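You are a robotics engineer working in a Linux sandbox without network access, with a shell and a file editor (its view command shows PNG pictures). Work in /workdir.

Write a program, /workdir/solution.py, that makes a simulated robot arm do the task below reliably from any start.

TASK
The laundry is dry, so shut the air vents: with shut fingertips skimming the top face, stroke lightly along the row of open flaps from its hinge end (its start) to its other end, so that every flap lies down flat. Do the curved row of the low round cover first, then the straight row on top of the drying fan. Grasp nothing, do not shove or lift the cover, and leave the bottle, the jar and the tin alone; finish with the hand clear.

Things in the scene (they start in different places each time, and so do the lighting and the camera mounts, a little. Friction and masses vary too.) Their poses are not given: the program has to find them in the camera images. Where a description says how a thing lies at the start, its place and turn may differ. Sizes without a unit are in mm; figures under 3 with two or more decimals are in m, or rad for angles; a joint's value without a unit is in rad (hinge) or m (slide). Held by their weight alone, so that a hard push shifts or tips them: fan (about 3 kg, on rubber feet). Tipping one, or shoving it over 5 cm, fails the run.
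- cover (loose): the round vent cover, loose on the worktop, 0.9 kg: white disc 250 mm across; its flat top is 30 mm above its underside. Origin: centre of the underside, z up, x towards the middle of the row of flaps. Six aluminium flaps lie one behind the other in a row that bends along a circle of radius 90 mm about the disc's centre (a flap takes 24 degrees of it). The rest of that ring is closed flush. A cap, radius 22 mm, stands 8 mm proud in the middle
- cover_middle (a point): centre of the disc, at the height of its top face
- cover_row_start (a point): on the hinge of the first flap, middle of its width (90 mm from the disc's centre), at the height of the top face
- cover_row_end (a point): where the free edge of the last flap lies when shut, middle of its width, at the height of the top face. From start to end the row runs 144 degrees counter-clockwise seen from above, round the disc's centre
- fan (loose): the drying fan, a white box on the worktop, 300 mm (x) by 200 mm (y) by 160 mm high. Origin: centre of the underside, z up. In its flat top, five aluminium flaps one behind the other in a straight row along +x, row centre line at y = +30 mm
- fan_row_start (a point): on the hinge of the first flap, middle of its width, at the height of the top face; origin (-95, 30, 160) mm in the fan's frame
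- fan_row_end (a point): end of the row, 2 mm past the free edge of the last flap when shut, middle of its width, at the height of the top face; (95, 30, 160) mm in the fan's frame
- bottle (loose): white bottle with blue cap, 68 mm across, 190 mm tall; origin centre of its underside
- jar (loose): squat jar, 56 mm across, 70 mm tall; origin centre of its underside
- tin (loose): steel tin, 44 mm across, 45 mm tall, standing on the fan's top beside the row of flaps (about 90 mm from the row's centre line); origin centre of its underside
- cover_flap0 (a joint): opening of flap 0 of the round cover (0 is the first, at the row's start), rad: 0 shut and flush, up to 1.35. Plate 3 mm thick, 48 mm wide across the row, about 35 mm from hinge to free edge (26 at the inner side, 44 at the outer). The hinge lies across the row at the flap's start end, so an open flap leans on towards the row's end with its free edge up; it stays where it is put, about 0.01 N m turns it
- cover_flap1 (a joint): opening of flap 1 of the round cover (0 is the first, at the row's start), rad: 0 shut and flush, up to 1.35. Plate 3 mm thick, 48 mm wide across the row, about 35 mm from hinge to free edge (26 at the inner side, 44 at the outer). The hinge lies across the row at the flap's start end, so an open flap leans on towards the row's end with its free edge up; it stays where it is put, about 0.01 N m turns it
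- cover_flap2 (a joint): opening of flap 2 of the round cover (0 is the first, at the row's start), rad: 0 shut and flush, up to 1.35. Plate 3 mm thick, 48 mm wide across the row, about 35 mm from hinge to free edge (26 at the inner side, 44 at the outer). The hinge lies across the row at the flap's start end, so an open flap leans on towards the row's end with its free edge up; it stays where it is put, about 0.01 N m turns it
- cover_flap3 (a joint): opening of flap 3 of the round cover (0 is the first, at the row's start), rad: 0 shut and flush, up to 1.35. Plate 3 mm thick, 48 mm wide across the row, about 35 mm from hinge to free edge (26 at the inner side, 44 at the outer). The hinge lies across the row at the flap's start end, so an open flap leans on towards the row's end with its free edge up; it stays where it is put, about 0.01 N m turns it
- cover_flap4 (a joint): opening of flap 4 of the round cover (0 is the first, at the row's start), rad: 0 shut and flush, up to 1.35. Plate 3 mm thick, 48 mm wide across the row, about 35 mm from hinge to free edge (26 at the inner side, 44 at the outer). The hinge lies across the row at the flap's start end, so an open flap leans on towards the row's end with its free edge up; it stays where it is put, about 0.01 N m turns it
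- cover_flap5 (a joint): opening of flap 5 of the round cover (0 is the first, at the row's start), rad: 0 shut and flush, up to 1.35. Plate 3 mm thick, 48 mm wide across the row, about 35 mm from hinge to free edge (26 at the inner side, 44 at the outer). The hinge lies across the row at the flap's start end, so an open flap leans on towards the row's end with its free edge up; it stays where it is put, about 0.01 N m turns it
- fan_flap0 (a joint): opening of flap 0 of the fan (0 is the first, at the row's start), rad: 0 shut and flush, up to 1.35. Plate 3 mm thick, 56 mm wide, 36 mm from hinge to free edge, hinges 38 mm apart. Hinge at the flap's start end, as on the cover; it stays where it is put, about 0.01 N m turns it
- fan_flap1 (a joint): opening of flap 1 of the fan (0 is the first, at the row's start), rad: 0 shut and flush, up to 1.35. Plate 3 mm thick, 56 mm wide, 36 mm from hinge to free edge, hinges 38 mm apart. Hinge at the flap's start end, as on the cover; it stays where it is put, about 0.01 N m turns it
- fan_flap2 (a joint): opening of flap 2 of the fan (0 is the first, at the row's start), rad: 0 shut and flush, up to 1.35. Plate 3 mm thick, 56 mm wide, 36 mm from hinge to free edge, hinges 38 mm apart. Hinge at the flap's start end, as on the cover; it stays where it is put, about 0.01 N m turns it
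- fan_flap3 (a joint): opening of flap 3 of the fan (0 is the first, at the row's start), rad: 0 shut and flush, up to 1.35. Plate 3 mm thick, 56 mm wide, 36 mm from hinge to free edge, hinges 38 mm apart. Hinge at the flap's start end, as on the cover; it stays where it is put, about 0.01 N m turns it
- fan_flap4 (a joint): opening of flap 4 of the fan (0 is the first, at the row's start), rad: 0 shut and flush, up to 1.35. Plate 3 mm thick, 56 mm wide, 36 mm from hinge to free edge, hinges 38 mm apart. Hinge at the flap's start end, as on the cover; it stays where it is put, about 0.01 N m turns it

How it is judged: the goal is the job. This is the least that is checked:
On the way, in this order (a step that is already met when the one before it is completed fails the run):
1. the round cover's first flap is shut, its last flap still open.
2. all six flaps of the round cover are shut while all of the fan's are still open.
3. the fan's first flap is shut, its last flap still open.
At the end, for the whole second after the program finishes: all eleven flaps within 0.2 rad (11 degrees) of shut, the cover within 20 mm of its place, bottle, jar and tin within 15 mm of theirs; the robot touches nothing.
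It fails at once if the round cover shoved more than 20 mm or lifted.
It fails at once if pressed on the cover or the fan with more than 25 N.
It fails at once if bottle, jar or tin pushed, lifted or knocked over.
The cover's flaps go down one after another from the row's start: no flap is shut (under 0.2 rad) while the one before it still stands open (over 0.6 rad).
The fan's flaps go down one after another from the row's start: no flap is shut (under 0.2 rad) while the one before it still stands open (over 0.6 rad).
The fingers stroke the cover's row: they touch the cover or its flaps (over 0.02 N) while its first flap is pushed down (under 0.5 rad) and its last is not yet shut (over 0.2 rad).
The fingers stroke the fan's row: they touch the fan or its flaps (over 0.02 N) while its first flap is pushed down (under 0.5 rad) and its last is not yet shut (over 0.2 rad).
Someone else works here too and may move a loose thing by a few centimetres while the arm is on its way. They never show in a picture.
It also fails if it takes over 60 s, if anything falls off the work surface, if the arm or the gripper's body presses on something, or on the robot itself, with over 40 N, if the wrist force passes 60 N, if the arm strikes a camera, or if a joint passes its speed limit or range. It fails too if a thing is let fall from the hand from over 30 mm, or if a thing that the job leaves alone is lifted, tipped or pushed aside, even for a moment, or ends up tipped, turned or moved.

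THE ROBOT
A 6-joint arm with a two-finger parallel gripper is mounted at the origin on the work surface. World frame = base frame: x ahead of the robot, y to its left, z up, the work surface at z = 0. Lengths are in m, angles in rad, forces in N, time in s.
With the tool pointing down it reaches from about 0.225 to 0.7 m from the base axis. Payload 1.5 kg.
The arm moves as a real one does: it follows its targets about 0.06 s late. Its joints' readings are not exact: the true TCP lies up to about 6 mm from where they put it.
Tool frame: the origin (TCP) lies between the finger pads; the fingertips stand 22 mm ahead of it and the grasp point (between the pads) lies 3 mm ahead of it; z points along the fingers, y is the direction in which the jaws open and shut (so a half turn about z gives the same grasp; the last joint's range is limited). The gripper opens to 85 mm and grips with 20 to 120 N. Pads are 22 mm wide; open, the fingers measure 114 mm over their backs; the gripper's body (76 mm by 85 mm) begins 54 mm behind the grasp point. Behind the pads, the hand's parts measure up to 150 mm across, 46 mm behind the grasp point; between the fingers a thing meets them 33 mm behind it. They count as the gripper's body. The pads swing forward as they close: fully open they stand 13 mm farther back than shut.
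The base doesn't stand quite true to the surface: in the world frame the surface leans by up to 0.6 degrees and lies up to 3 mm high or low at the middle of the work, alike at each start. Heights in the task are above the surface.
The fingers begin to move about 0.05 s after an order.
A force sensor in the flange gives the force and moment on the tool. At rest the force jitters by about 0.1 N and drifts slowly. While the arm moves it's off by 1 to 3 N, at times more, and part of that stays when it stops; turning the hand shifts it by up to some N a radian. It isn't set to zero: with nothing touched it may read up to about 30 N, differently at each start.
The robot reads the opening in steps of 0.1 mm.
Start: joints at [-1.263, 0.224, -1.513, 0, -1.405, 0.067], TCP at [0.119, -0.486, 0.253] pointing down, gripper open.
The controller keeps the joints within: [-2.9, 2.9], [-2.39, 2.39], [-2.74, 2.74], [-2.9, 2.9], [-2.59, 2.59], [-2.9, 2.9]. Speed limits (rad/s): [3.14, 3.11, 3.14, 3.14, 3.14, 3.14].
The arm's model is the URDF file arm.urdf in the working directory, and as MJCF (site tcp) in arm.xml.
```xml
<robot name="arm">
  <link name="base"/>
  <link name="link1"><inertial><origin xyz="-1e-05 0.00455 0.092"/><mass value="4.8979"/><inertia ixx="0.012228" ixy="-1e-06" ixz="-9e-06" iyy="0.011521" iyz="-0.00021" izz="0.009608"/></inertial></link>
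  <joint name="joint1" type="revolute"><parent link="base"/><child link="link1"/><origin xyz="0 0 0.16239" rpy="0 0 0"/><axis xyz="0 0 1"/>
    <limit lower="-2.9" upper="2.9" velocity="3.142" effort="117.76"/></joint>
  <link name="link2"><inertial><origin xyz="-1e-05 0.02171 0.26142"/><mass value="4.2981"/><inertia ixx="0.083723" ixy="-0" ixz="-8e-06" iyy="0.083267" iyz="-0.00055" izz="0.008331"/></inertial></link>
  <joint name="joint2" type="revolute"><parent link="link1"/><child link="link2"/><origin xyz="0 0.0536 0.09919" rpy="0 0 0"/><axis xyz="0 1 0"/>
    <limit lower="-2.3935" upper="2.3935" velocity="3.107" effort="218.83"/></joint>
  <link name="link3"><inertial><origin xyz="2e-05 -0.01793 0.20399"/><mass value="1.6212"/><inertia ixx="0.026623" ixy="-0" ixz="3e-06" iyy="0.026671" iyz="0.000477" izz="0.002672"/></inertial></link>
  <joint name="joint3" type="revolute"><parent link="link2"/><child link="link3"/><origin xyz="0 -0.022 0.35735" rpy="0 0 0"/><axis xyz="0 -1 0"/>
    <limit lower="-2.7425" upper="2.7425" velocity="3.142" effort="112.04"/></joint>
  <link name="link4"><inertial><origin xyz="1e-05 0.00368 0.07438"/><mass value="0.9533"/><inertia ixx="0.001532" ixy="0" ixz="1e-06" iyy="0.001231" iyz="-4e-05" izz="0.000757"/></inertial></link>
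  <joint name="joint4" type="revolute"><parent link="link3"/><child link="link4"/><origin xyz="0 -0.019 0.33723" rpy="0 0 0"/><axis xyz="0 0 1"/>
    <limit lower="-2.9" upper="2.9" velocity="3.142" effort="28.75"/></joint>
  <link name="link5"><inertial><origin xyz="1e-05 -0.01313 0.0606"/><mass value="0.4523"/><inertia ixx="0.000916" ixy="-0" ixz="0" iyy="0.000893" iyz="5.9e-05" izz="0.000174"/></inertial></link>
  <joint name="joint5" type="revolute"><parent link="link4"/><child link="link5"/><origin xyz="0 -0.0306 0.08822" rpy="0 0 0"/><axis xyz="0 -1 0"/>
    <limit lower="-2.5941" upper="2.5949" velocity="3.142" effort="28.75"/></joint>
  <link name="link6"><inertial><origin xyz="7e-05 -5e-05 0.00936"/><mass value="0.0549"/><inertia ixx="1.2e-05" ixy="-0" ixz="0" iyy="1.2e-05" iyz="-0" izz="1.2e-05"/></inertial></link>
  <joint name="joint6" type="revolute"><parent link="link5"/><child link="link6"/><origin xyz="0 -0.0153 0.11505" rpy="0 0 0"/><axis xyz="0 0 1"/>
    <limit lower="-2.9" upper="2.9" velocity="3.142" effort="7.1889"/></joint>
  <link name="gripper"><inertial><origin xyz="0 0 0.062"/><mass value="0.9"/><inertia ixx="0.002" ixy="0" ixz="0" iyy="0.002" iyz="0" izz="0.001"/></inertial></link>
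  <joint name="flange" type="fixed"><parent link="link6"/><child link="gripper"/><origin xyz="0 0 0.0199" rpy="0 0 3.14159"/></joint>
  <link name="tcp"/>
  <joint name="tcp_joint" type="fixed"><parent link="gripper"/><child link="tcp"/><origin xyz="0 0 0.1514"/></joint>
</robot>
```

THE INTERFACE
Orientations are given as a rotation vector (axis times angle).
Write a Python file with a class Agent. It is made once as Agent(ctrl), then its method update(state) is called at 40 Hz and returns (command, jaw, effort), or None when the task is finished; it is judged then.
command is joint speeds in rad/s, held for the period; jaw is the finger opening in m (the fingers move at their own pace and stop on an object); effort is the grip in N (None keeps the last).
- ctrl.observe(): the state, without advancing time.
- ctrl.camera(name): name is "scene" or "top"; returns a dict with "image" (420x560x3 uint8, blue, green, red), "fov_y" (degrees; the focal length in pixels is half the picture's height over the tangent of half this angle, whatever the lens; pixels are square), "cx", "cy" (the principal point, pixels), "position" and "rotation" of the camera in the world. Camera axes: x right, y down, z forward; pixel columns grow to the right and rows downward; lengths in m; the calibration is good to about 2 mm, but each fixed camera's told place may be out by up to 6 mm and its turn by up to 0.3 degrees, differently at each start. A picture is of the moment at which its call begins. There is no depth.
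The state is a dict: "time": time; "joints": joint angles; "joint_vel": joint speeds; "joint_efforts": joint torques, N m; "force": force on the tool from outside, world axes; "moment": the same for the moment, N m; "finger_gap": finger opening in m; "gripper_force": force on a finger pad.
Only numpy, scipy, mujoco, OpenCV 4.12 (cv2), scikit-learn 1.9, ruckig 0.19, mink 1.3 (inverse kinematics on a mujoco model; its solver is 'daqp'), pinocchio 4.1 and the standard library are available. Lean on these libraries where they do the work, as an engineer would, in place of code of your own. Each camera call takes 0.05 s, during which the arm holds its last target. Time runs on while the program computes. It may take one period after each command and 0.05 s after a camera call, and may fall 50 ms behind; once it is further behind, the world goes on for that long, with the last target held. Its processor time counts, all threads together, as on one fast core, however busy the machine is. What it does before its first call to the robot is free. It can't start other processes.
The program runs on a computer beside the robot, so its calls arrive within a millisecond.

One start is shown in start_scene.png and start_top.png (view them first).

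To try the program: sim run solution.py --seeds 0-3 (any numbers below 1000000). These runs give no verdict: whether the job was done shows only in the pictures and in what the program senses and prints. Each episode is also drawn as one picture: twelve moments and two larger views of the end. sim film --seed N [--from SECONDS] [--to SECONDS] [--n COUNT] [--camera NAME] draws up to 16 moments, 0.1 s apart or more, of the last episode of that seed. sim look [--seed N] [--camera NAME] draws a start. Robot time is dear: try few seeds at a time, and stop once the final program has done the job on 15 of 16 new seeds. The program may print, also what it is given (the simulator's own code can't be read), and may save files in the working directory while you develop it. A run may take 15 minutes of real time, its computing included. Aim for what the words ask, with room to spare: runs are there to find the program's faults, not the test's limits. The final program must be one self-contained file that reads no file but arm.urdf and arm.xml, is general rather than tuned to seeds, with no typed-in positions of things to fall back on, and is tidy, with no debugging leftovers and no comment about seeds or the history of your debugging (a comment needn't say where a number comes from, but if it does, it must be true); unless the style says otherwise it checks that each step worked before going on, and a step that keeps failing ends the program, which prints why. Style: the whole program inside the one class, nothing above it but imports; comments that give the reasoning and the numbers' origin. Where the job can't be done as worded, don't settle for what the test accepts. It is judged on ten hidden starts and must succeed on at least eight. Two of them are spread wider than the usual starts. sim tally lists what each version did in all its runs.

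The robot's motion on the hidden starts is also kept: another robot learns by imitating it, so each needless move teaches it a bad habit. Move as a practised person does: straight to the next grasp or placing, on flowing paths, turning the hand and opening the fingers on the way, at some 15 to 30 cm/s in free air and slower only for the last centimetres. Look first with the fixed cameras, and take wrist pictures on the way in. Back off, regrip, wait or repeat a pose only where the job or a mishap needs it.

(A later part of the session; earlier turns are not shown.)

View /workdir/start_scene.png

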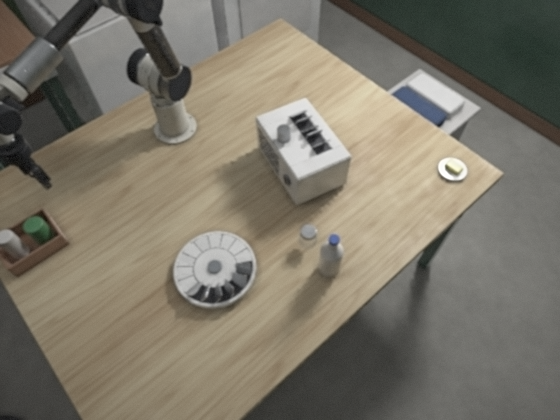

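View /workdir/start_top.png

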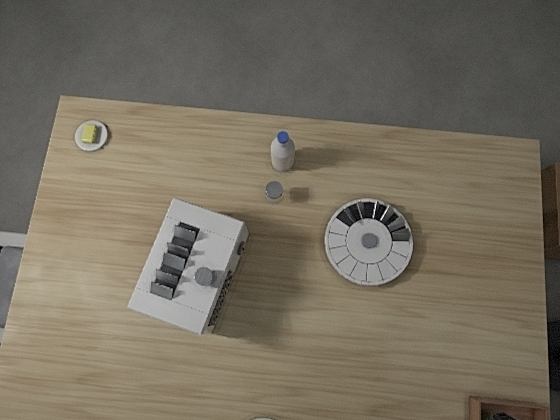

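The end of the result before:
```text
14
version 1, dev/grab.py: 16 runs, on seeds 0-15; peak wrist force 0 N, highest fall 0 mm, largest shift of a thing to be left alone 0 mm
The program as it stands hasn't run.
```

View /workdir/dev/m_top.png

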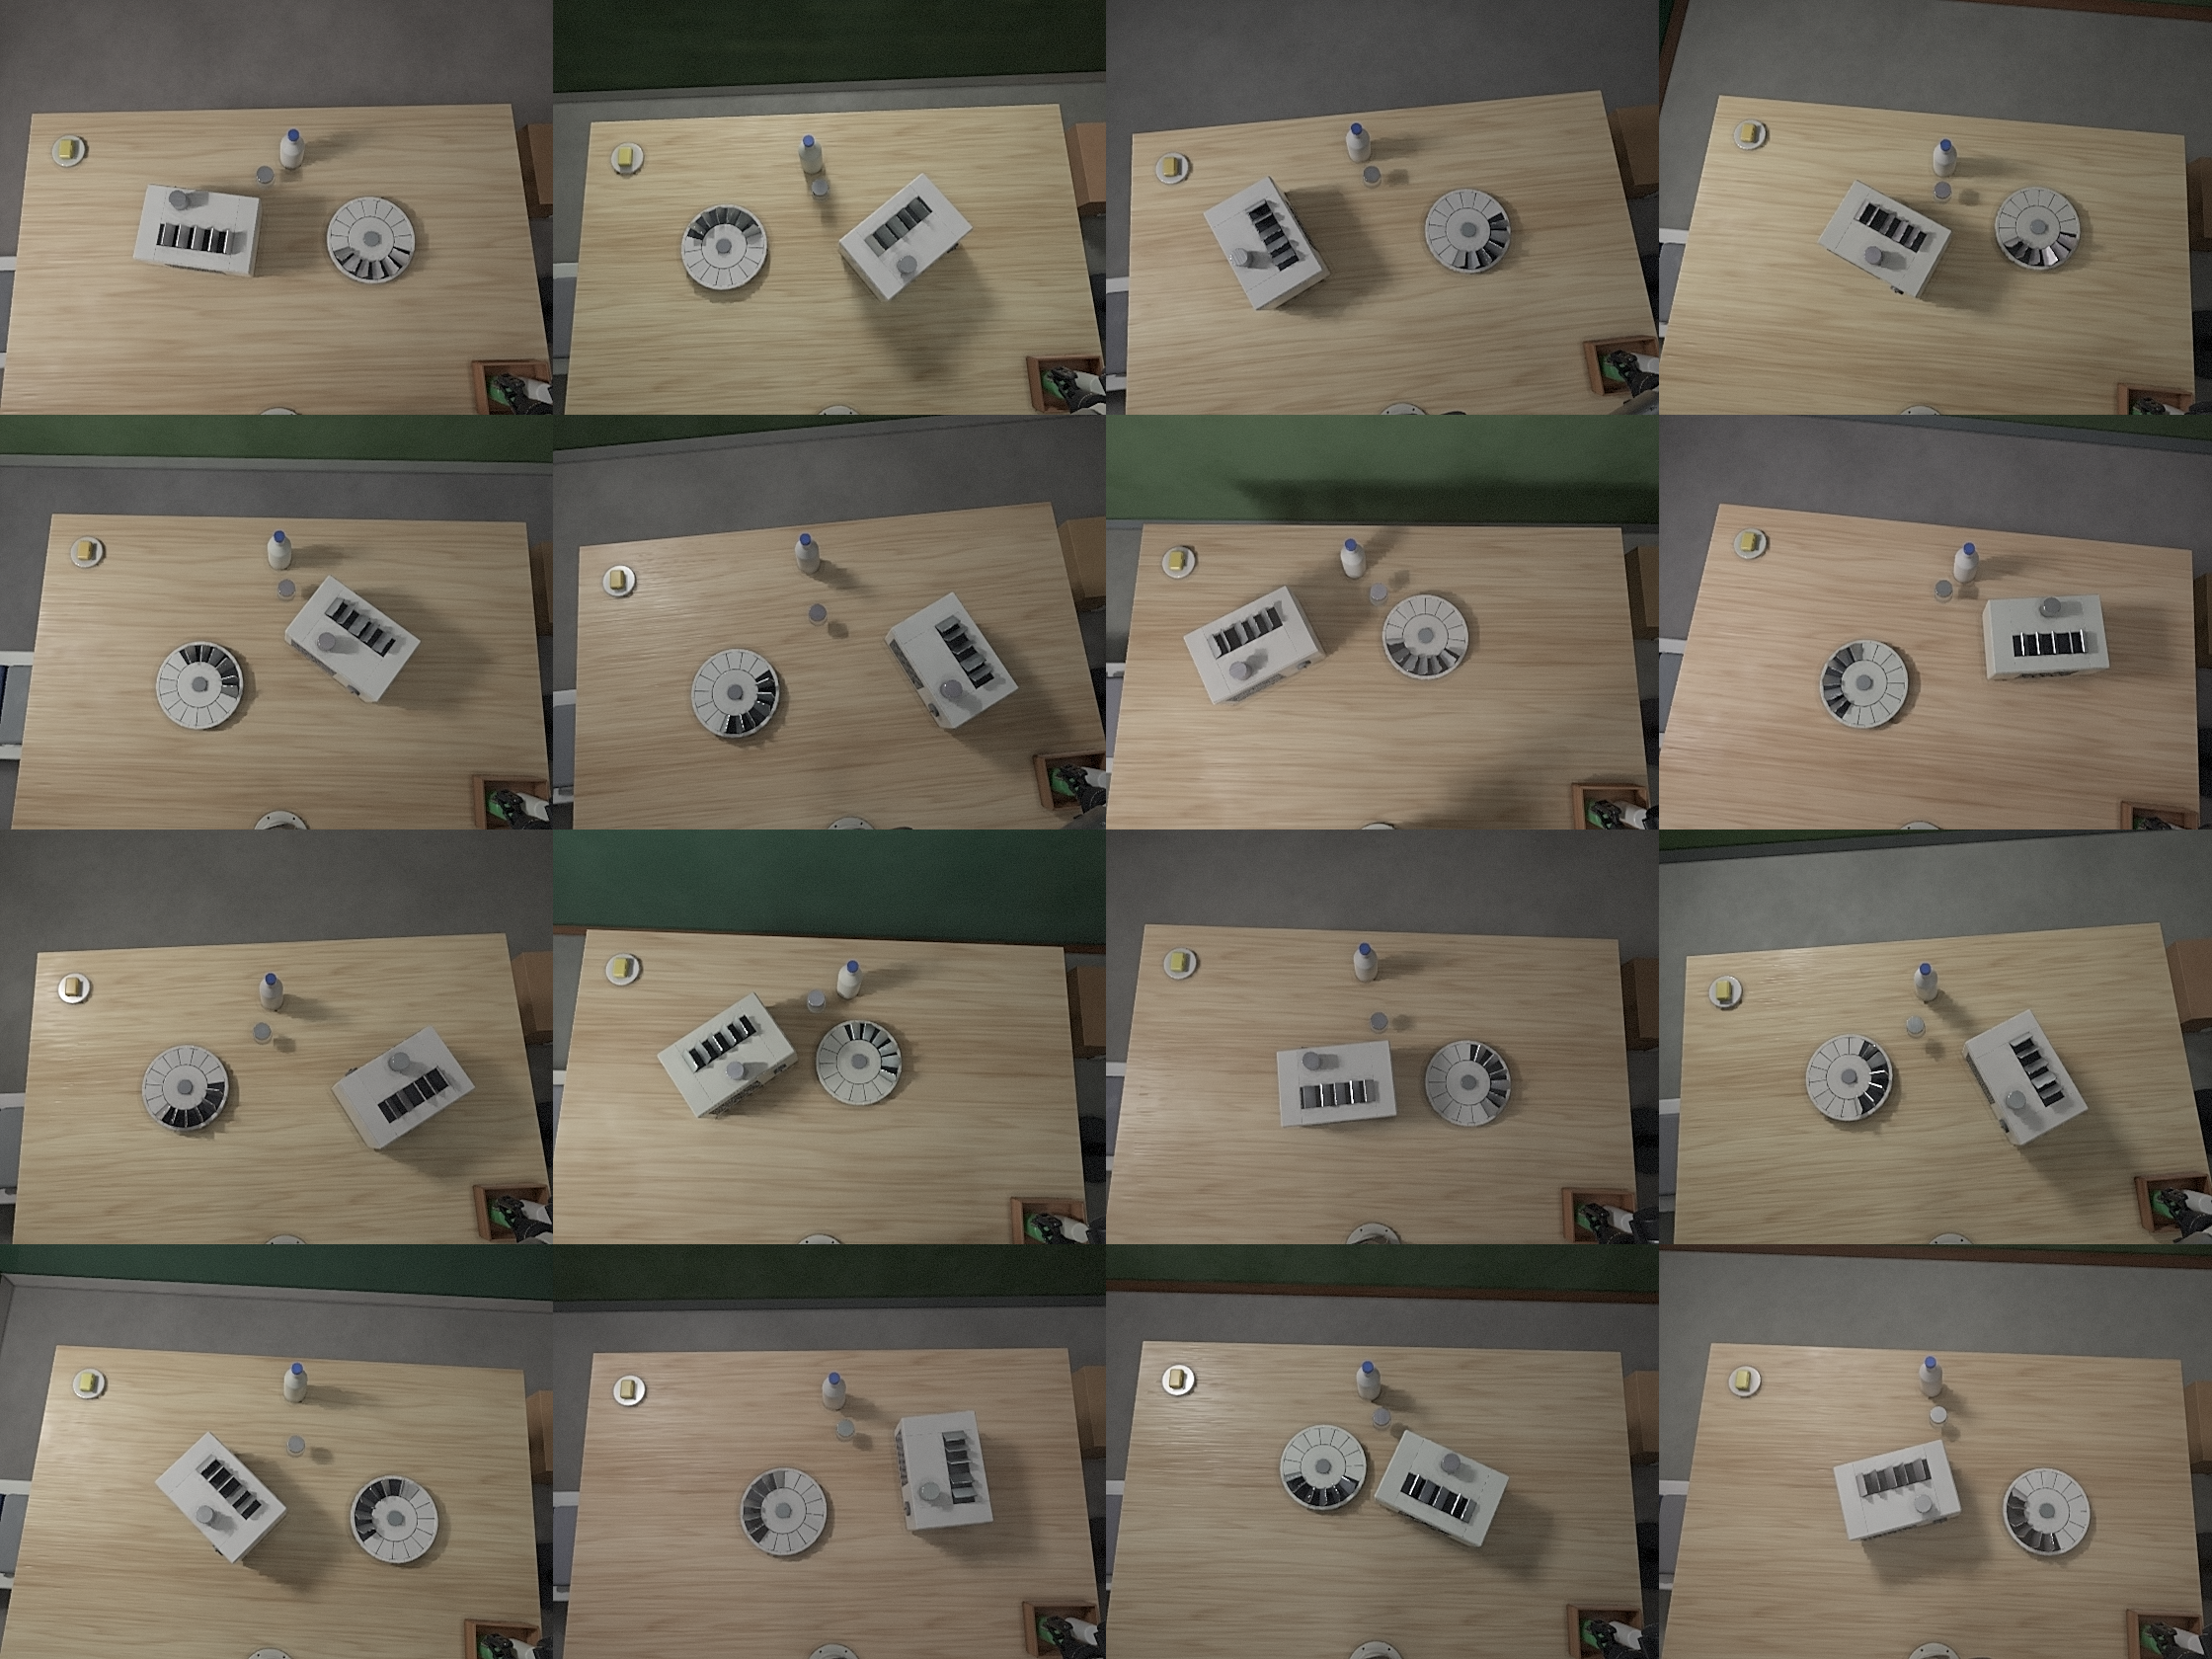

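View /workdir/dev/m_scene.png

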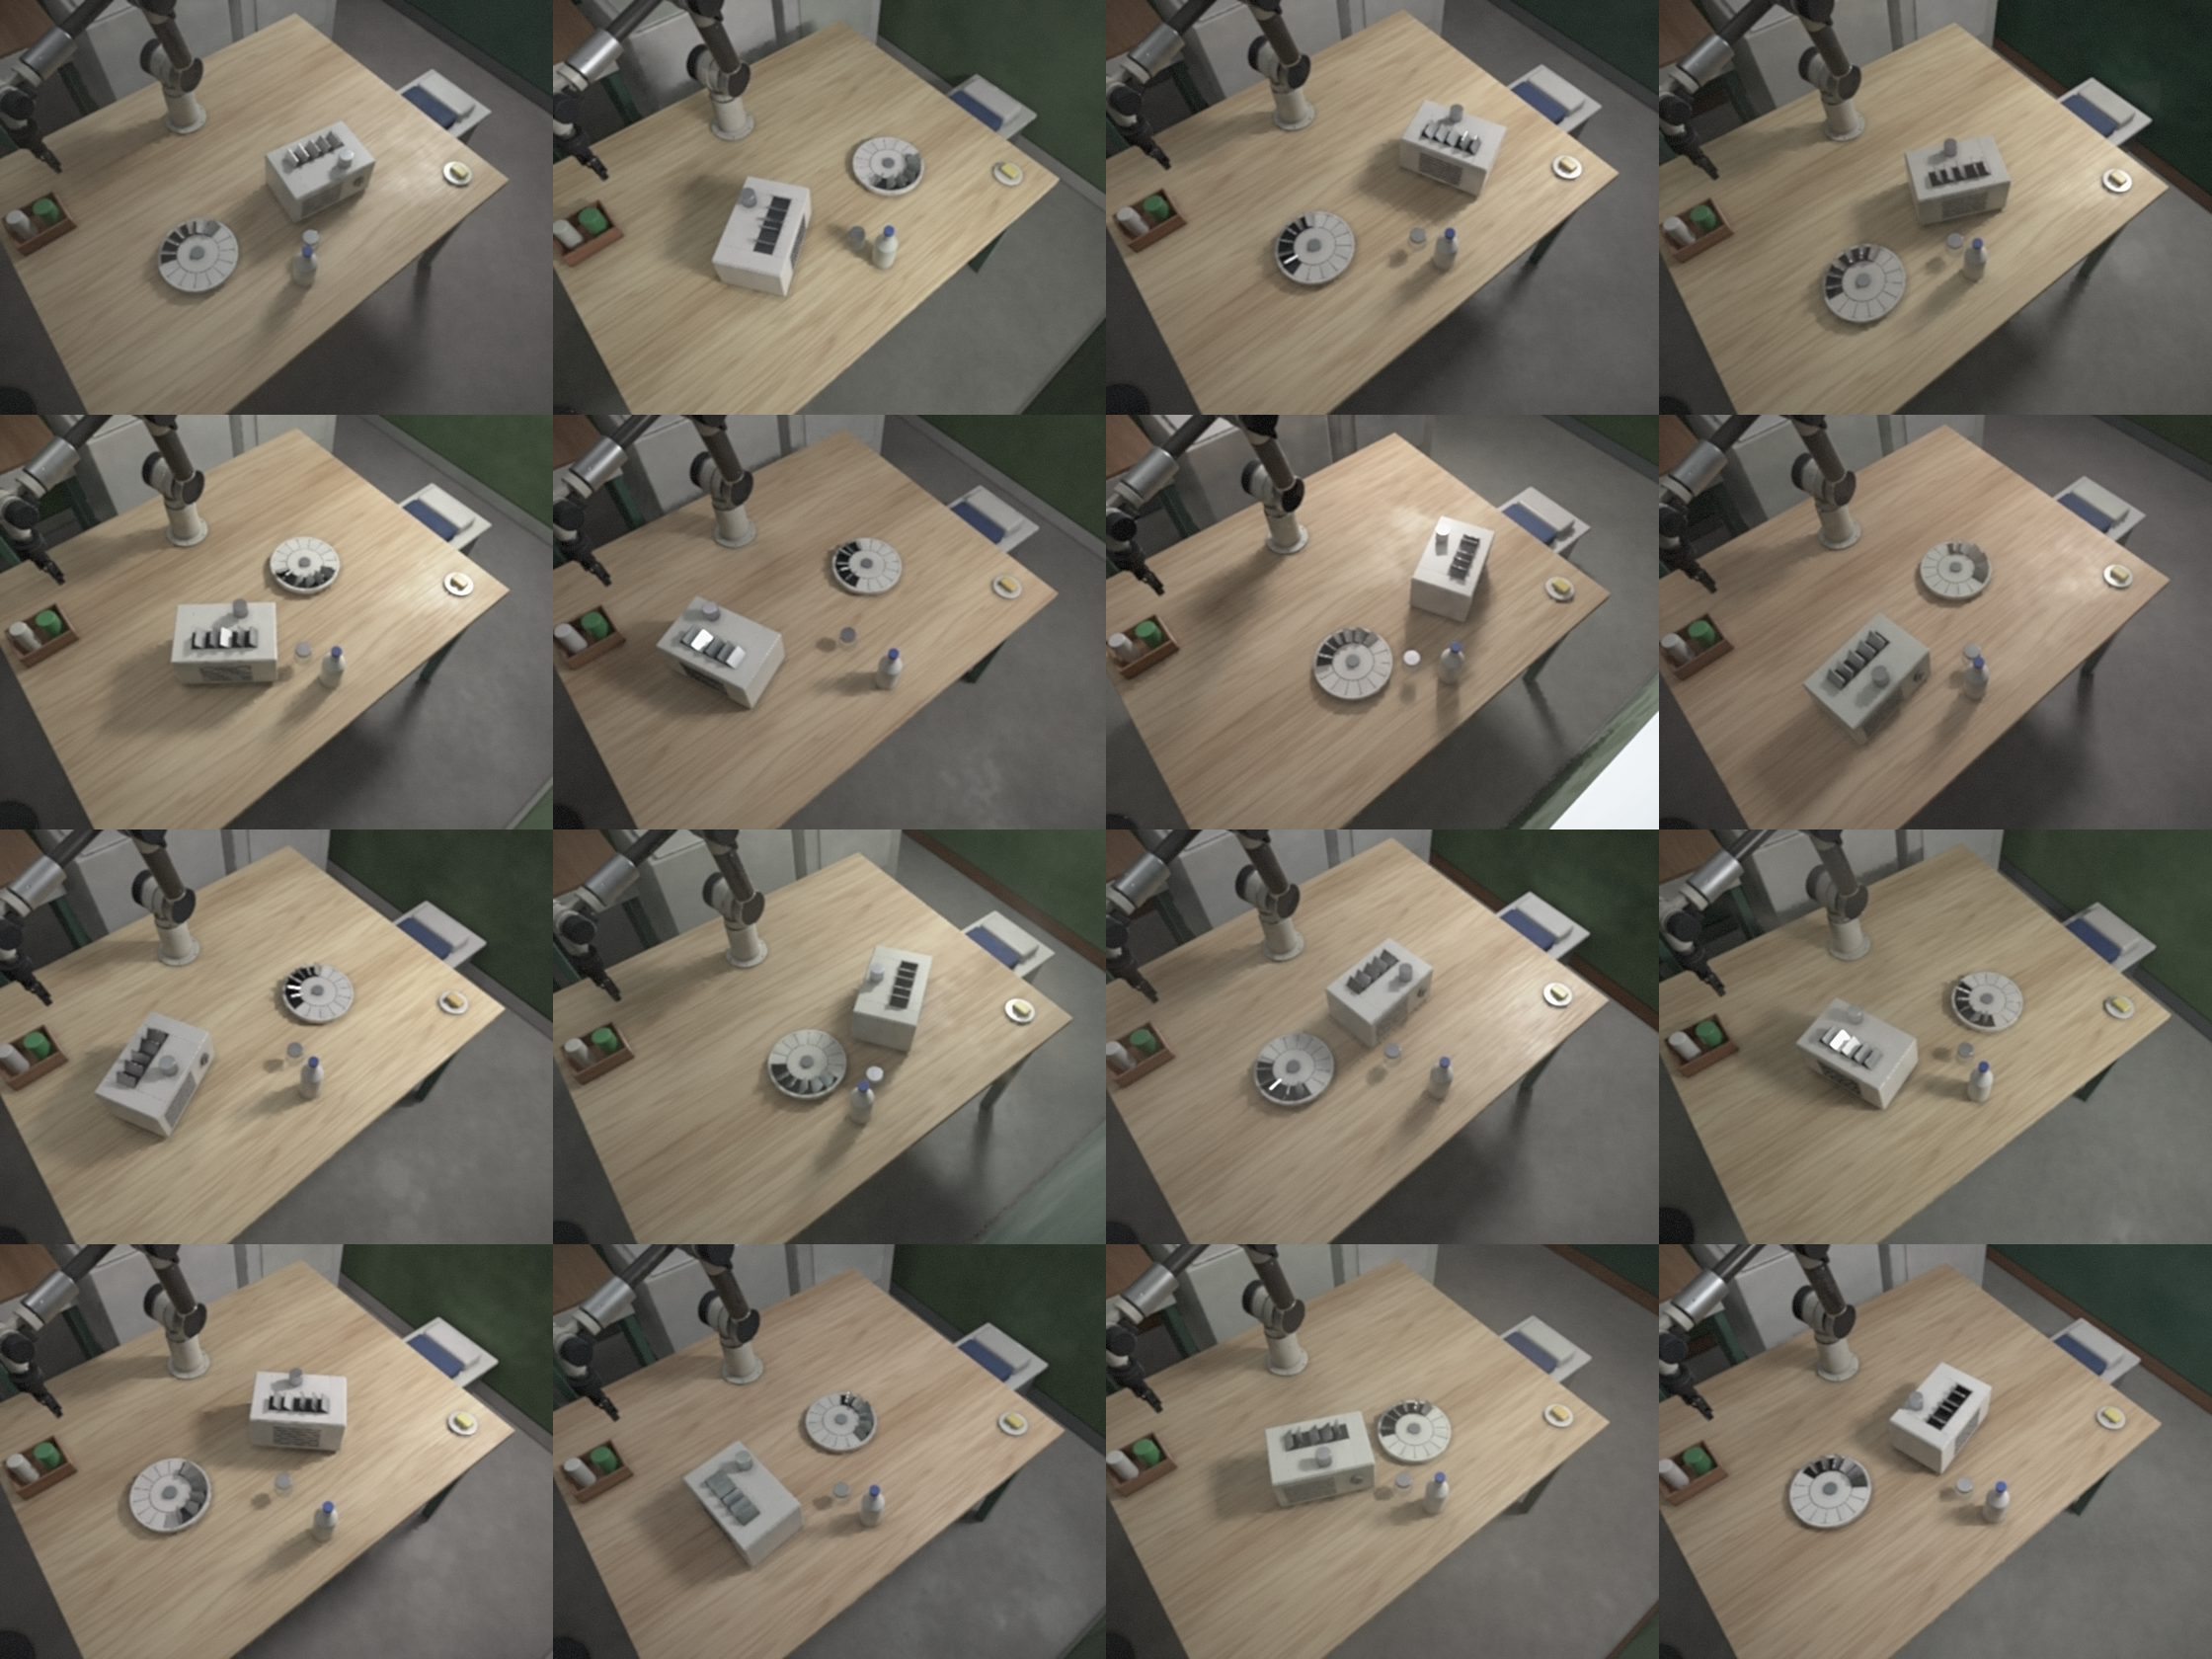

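```bash
cd /workdir; cat > dev/rect.py <<'E'
import pickle,cv2,numpy as np,glob
from scipy.spatial.transform import Rotation as R
def proj(c,P):
    f=210/np.tan(np.radians(c['fov_y'])/2)
    q=(P-c['position'])@R.from_rotvec(c['rotation']).as_matrix()
    return np.stack([c['cx']+f*q[...,0]/q[...,2],c['cy']+f*q[...,1]/q[...,2]],-1)
def rect(c,z,x0,x1,y0,y1,res):
    X,Y=np.meshgrid(np.arange(x0,x1,res),np.arange(y1,y0,-res))
    uv=proj(c,np.stack([X,Y,0*X+z],-1)).astype(np.float32)
    return cv2.remap(c['image'],uv[...,0],uv[...,1],cv2.INTER_CUBIC)
def load(k): return pickle.load(open('dev/data/%03d.pkl'%k,'rb'))
if __name__=='__main__':
    rows=[]
    for k in (9,14):
        d=load(k)
        rows.append(np.hstack([rect(d[n],z,.2,.75,-.35,.55,.001) for z in (.03,.16) for n in ('top','scene')]))
    cv2.imwrite('dev/r.png',np.vstack(rows))
    d=load(0)
    cv2.imwrite('dev/r2.png',np.hstack([rect(d[n],0,-.3,1,-.9,.9,.0015) for n in ('top','scene')]))
E
python3 dev/rect.py
```

View /workdir/dev/r.png

View /workdir/dev/r2.png

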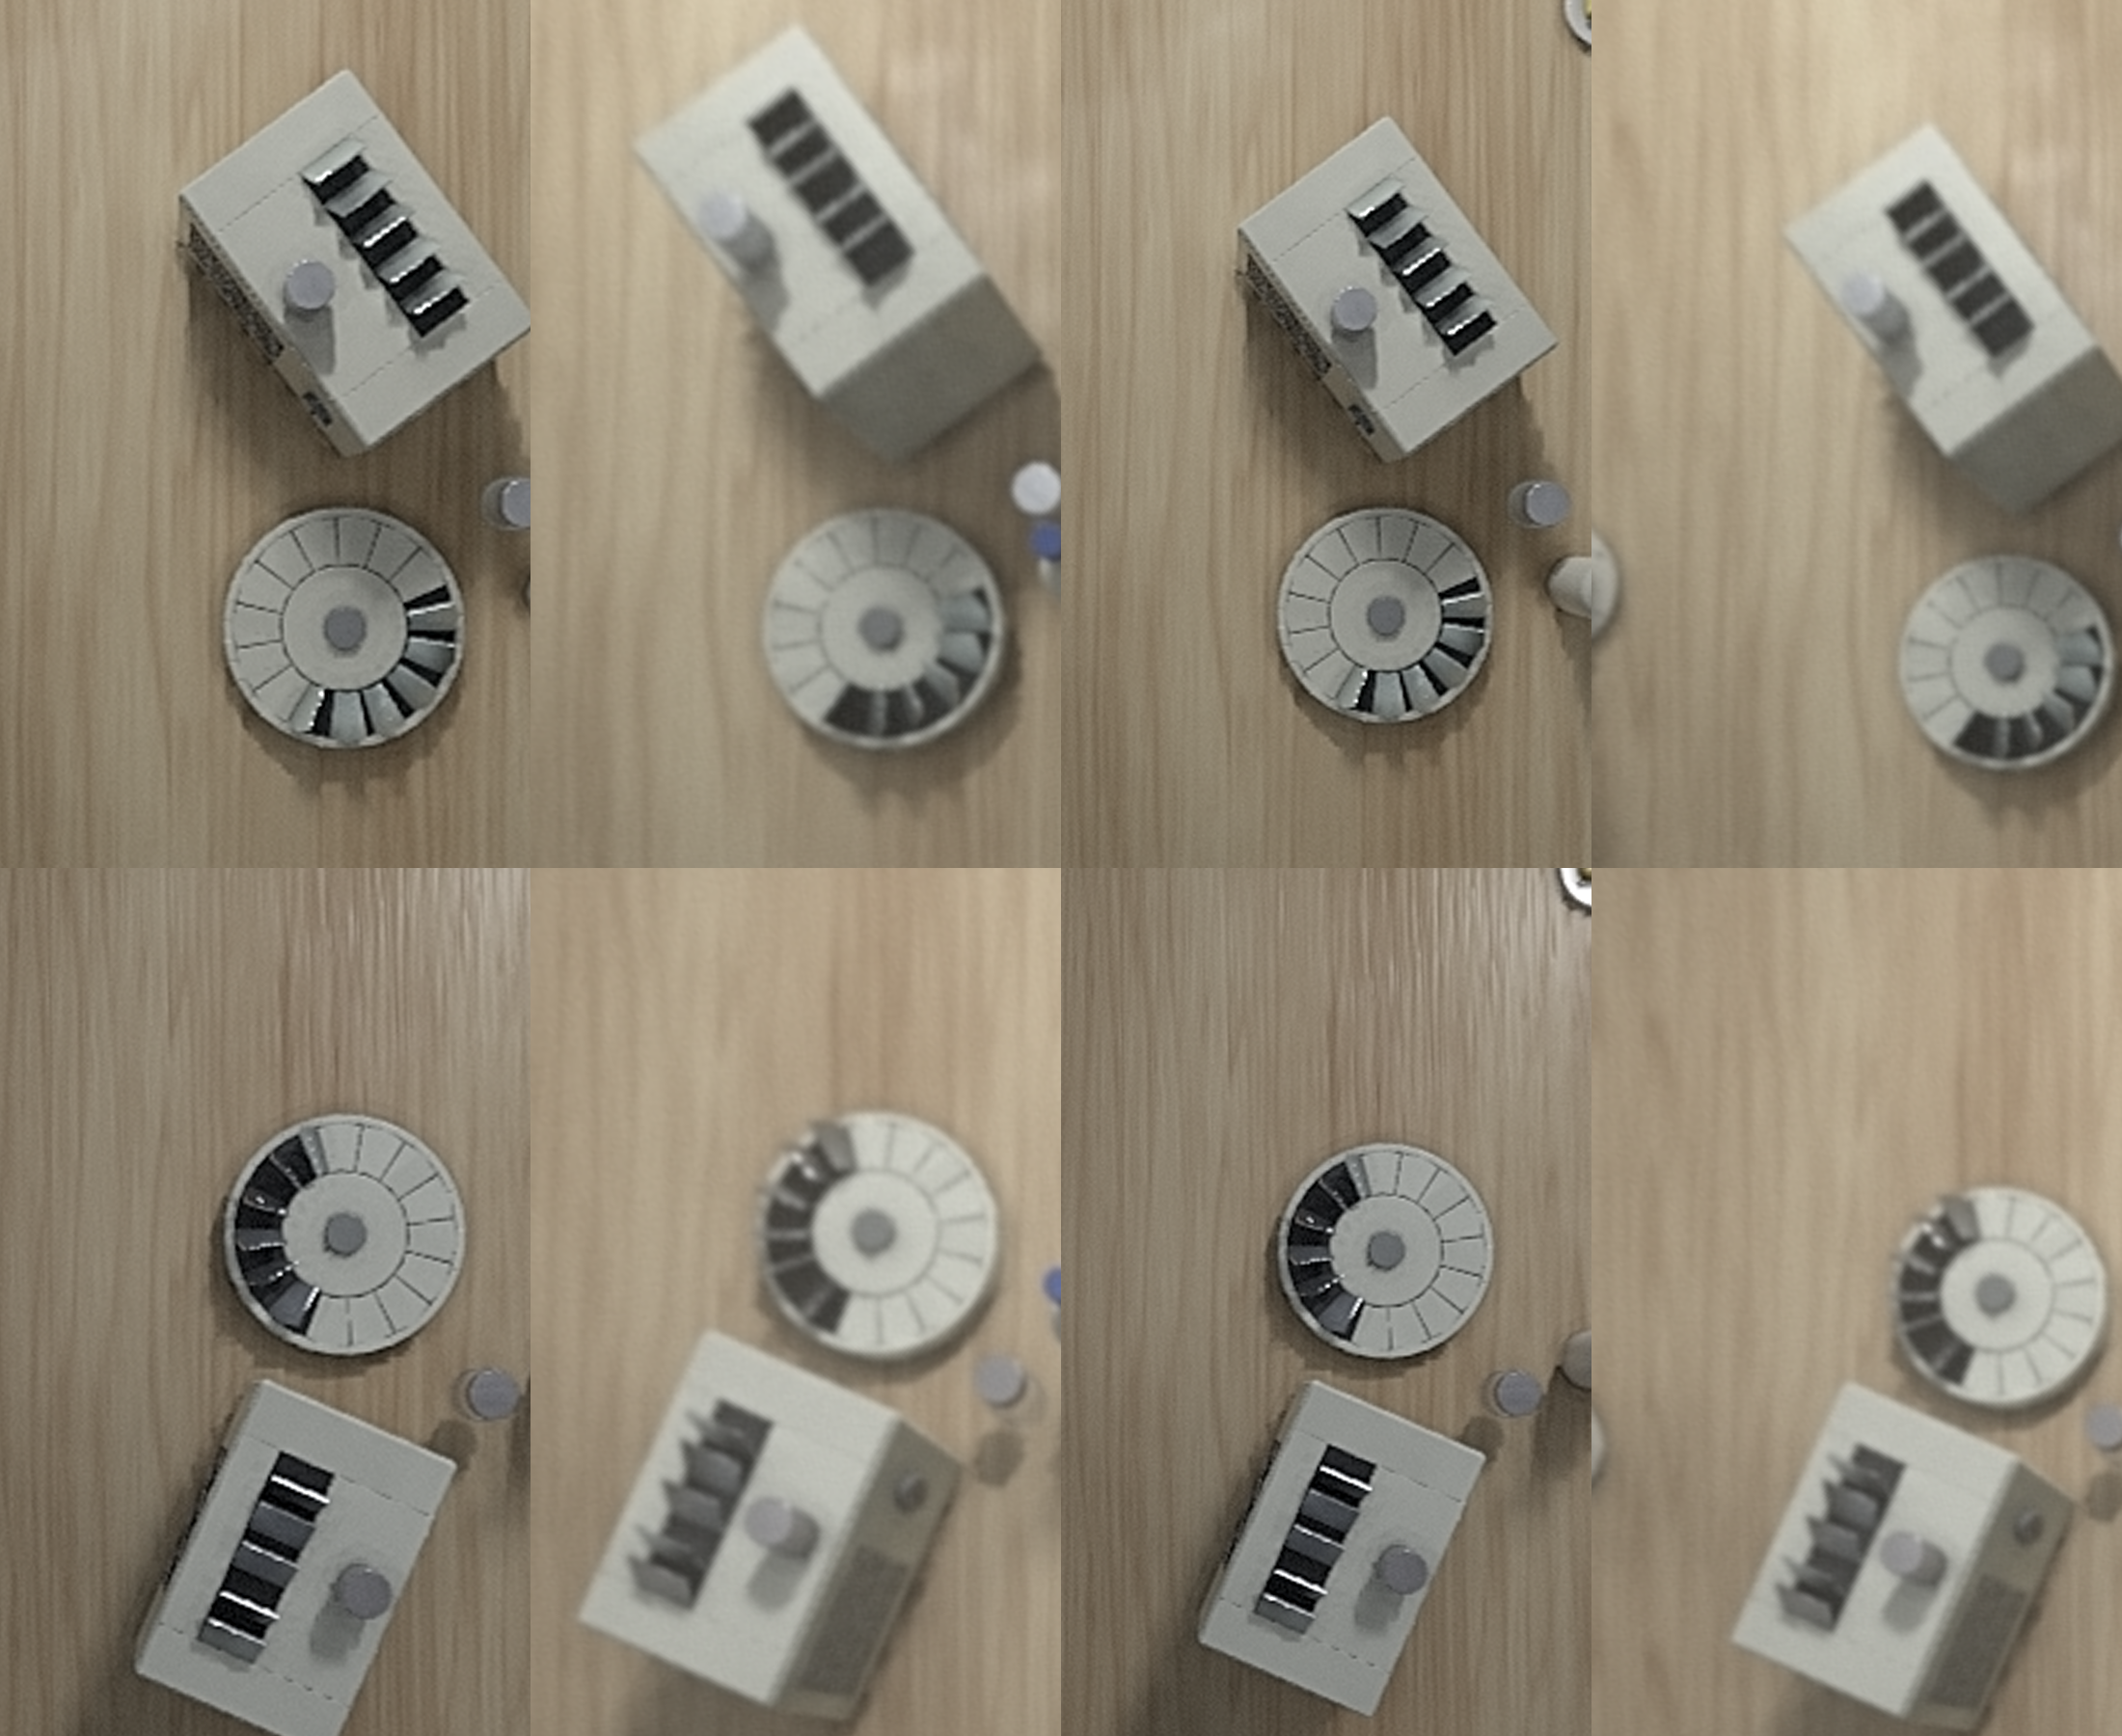

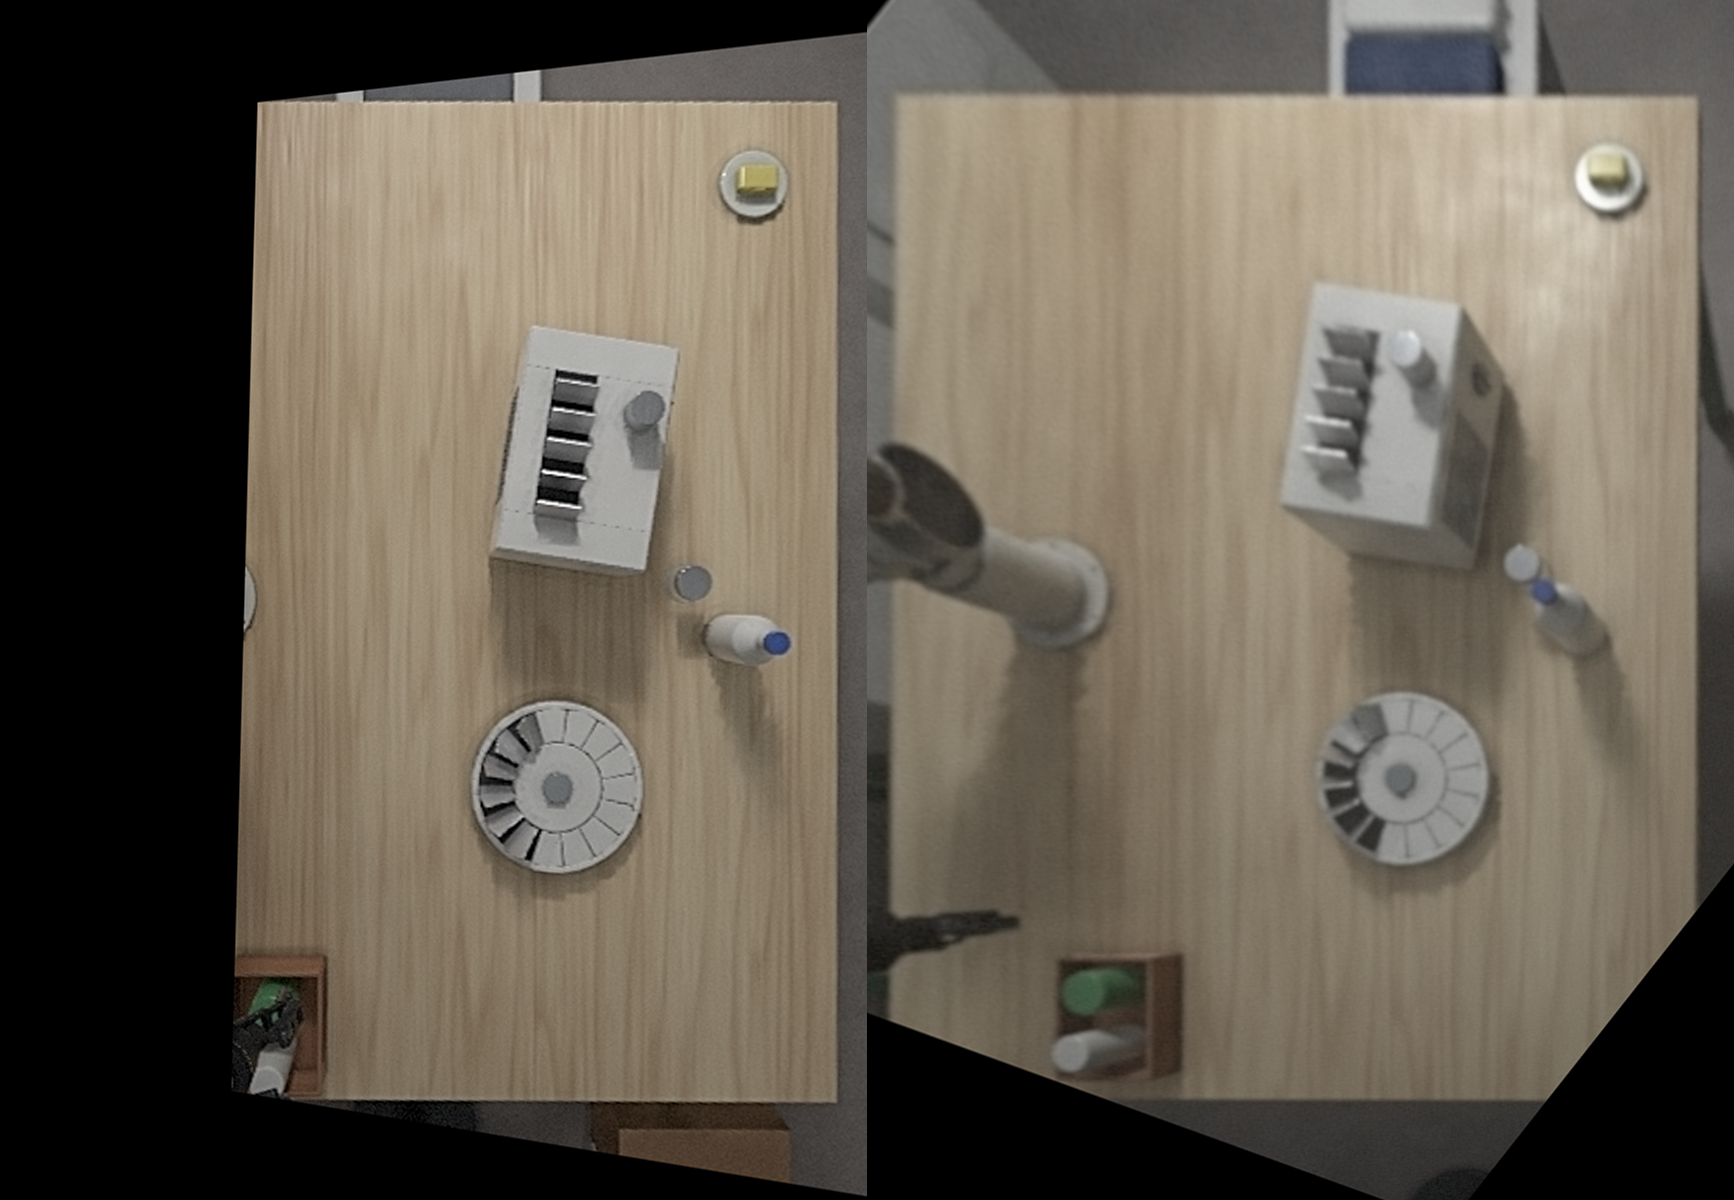

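```bash
cd /workdir; cat > dev/chroma.py <<'E'
import sys; sys.path.insert(0,'dev')
from rect import *
for n in ('top','scene'):
    ims=[]
    for k in range(16):
        c=load(k)[n]
        im=rect(c,.03,.1,.9,-.65,.65,.003).astype(np.float32)
        im=cv2.GaussianBlur(im,(0,0),.8)
        w=(im[...,2]-im[...,0])/(im[...,2]+im[...,0]+20)
        m=np.median(w); print(n,k,round(m,3),np.round(np.percentile(w,[3,8,25,90]),3))
        ims.append(np.clip(w/m*180+40,0,255).astype(np.uint8))
    cv2.imwrite(f'dev/c_{n}.png',np.vstack([np.hstack(ims[i:i+8]) for i in (0,8)]))
cv2.imwrite('dev/c.png',np.vstack([cv2.imread(f'dev/c_{n}.png') for n in ('top','scene')]))
E
python3 dev/chroma.py
```

View /workdir/dev/c.png

```text
top 0 0.13 [0.006 0.008 0.119 0.151]
top 1 0.133 [-0.     0.004  0.122  0.152]
top 2 0.13 [-0.006  0.002  0.118  0.15 ]
top 3 0.137 [0.01  0.016 0.123 0.159]
top 4 0.134 [0.002 0.008 0.119 0.155]
top 5 0.134 [-0.008  0.002  0.116  0.155]
top 6 0.133 [0.014 0.018 0.12  0.154]
top 7 0.14 [0.    0.009 0.126 0.161]
top 8 0.136 [0.006 0.011 0.126 0.153]
top 9 0.128 [0.004 0.018 0.116 0.151]
top 10 0.13 [0.004 0.009 0.118 0.145]
top 11 0.134 [0.005 0.014 0.122 0.15 ]
top 12 0.134 [0.003 0.007 0.118 0.153]
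top 13 0.13 [0.003 0.007 0.118 0.147]
top 14 0.118 [-0.007  0.003  0.106  0.137]
top 15 0.134 [0.007 0.011 0.118 0.151]
scene 0 0.108 [0.004 0.008 0.091 0.129]
scene 1 0.127 [0.    0.007 0.117 0.141]
scene 2 0.128 [0.006 0.015 0.118 0.142]
scene 3 0.126 [0.021 0.025 0.112 0.147]
scene 4 0.13 [0.013 0.02  0.116 0.152]
scene 5 0.132 [0.001 0.013 0.122 0.146]
scene 6 0.127 [0.016 0.027 0.112 0.143]
scene 7 0.132 [0.018 0.023 0.116 0.152]
scene 8 0.124 [0.006 0.009 0.115 0.137]
scene 9 0.114 [0.015 0.021 0.104 0.129]
scene 10 0.114 [0.008 0.012 0.097 0.126]
scene 11 0.128 [0.018 0.023 0.119 0.14 ]
scene 12 0.126 [0.007 0.011 0.113 0.142]
scene 13 0.123 [0.    0.006 0.114 0.137]
scene 14 0.12 [0.018 0.021 0.112 0.133]
scene 15 0.126 [0.001 0.004 0.117 0.139]
```

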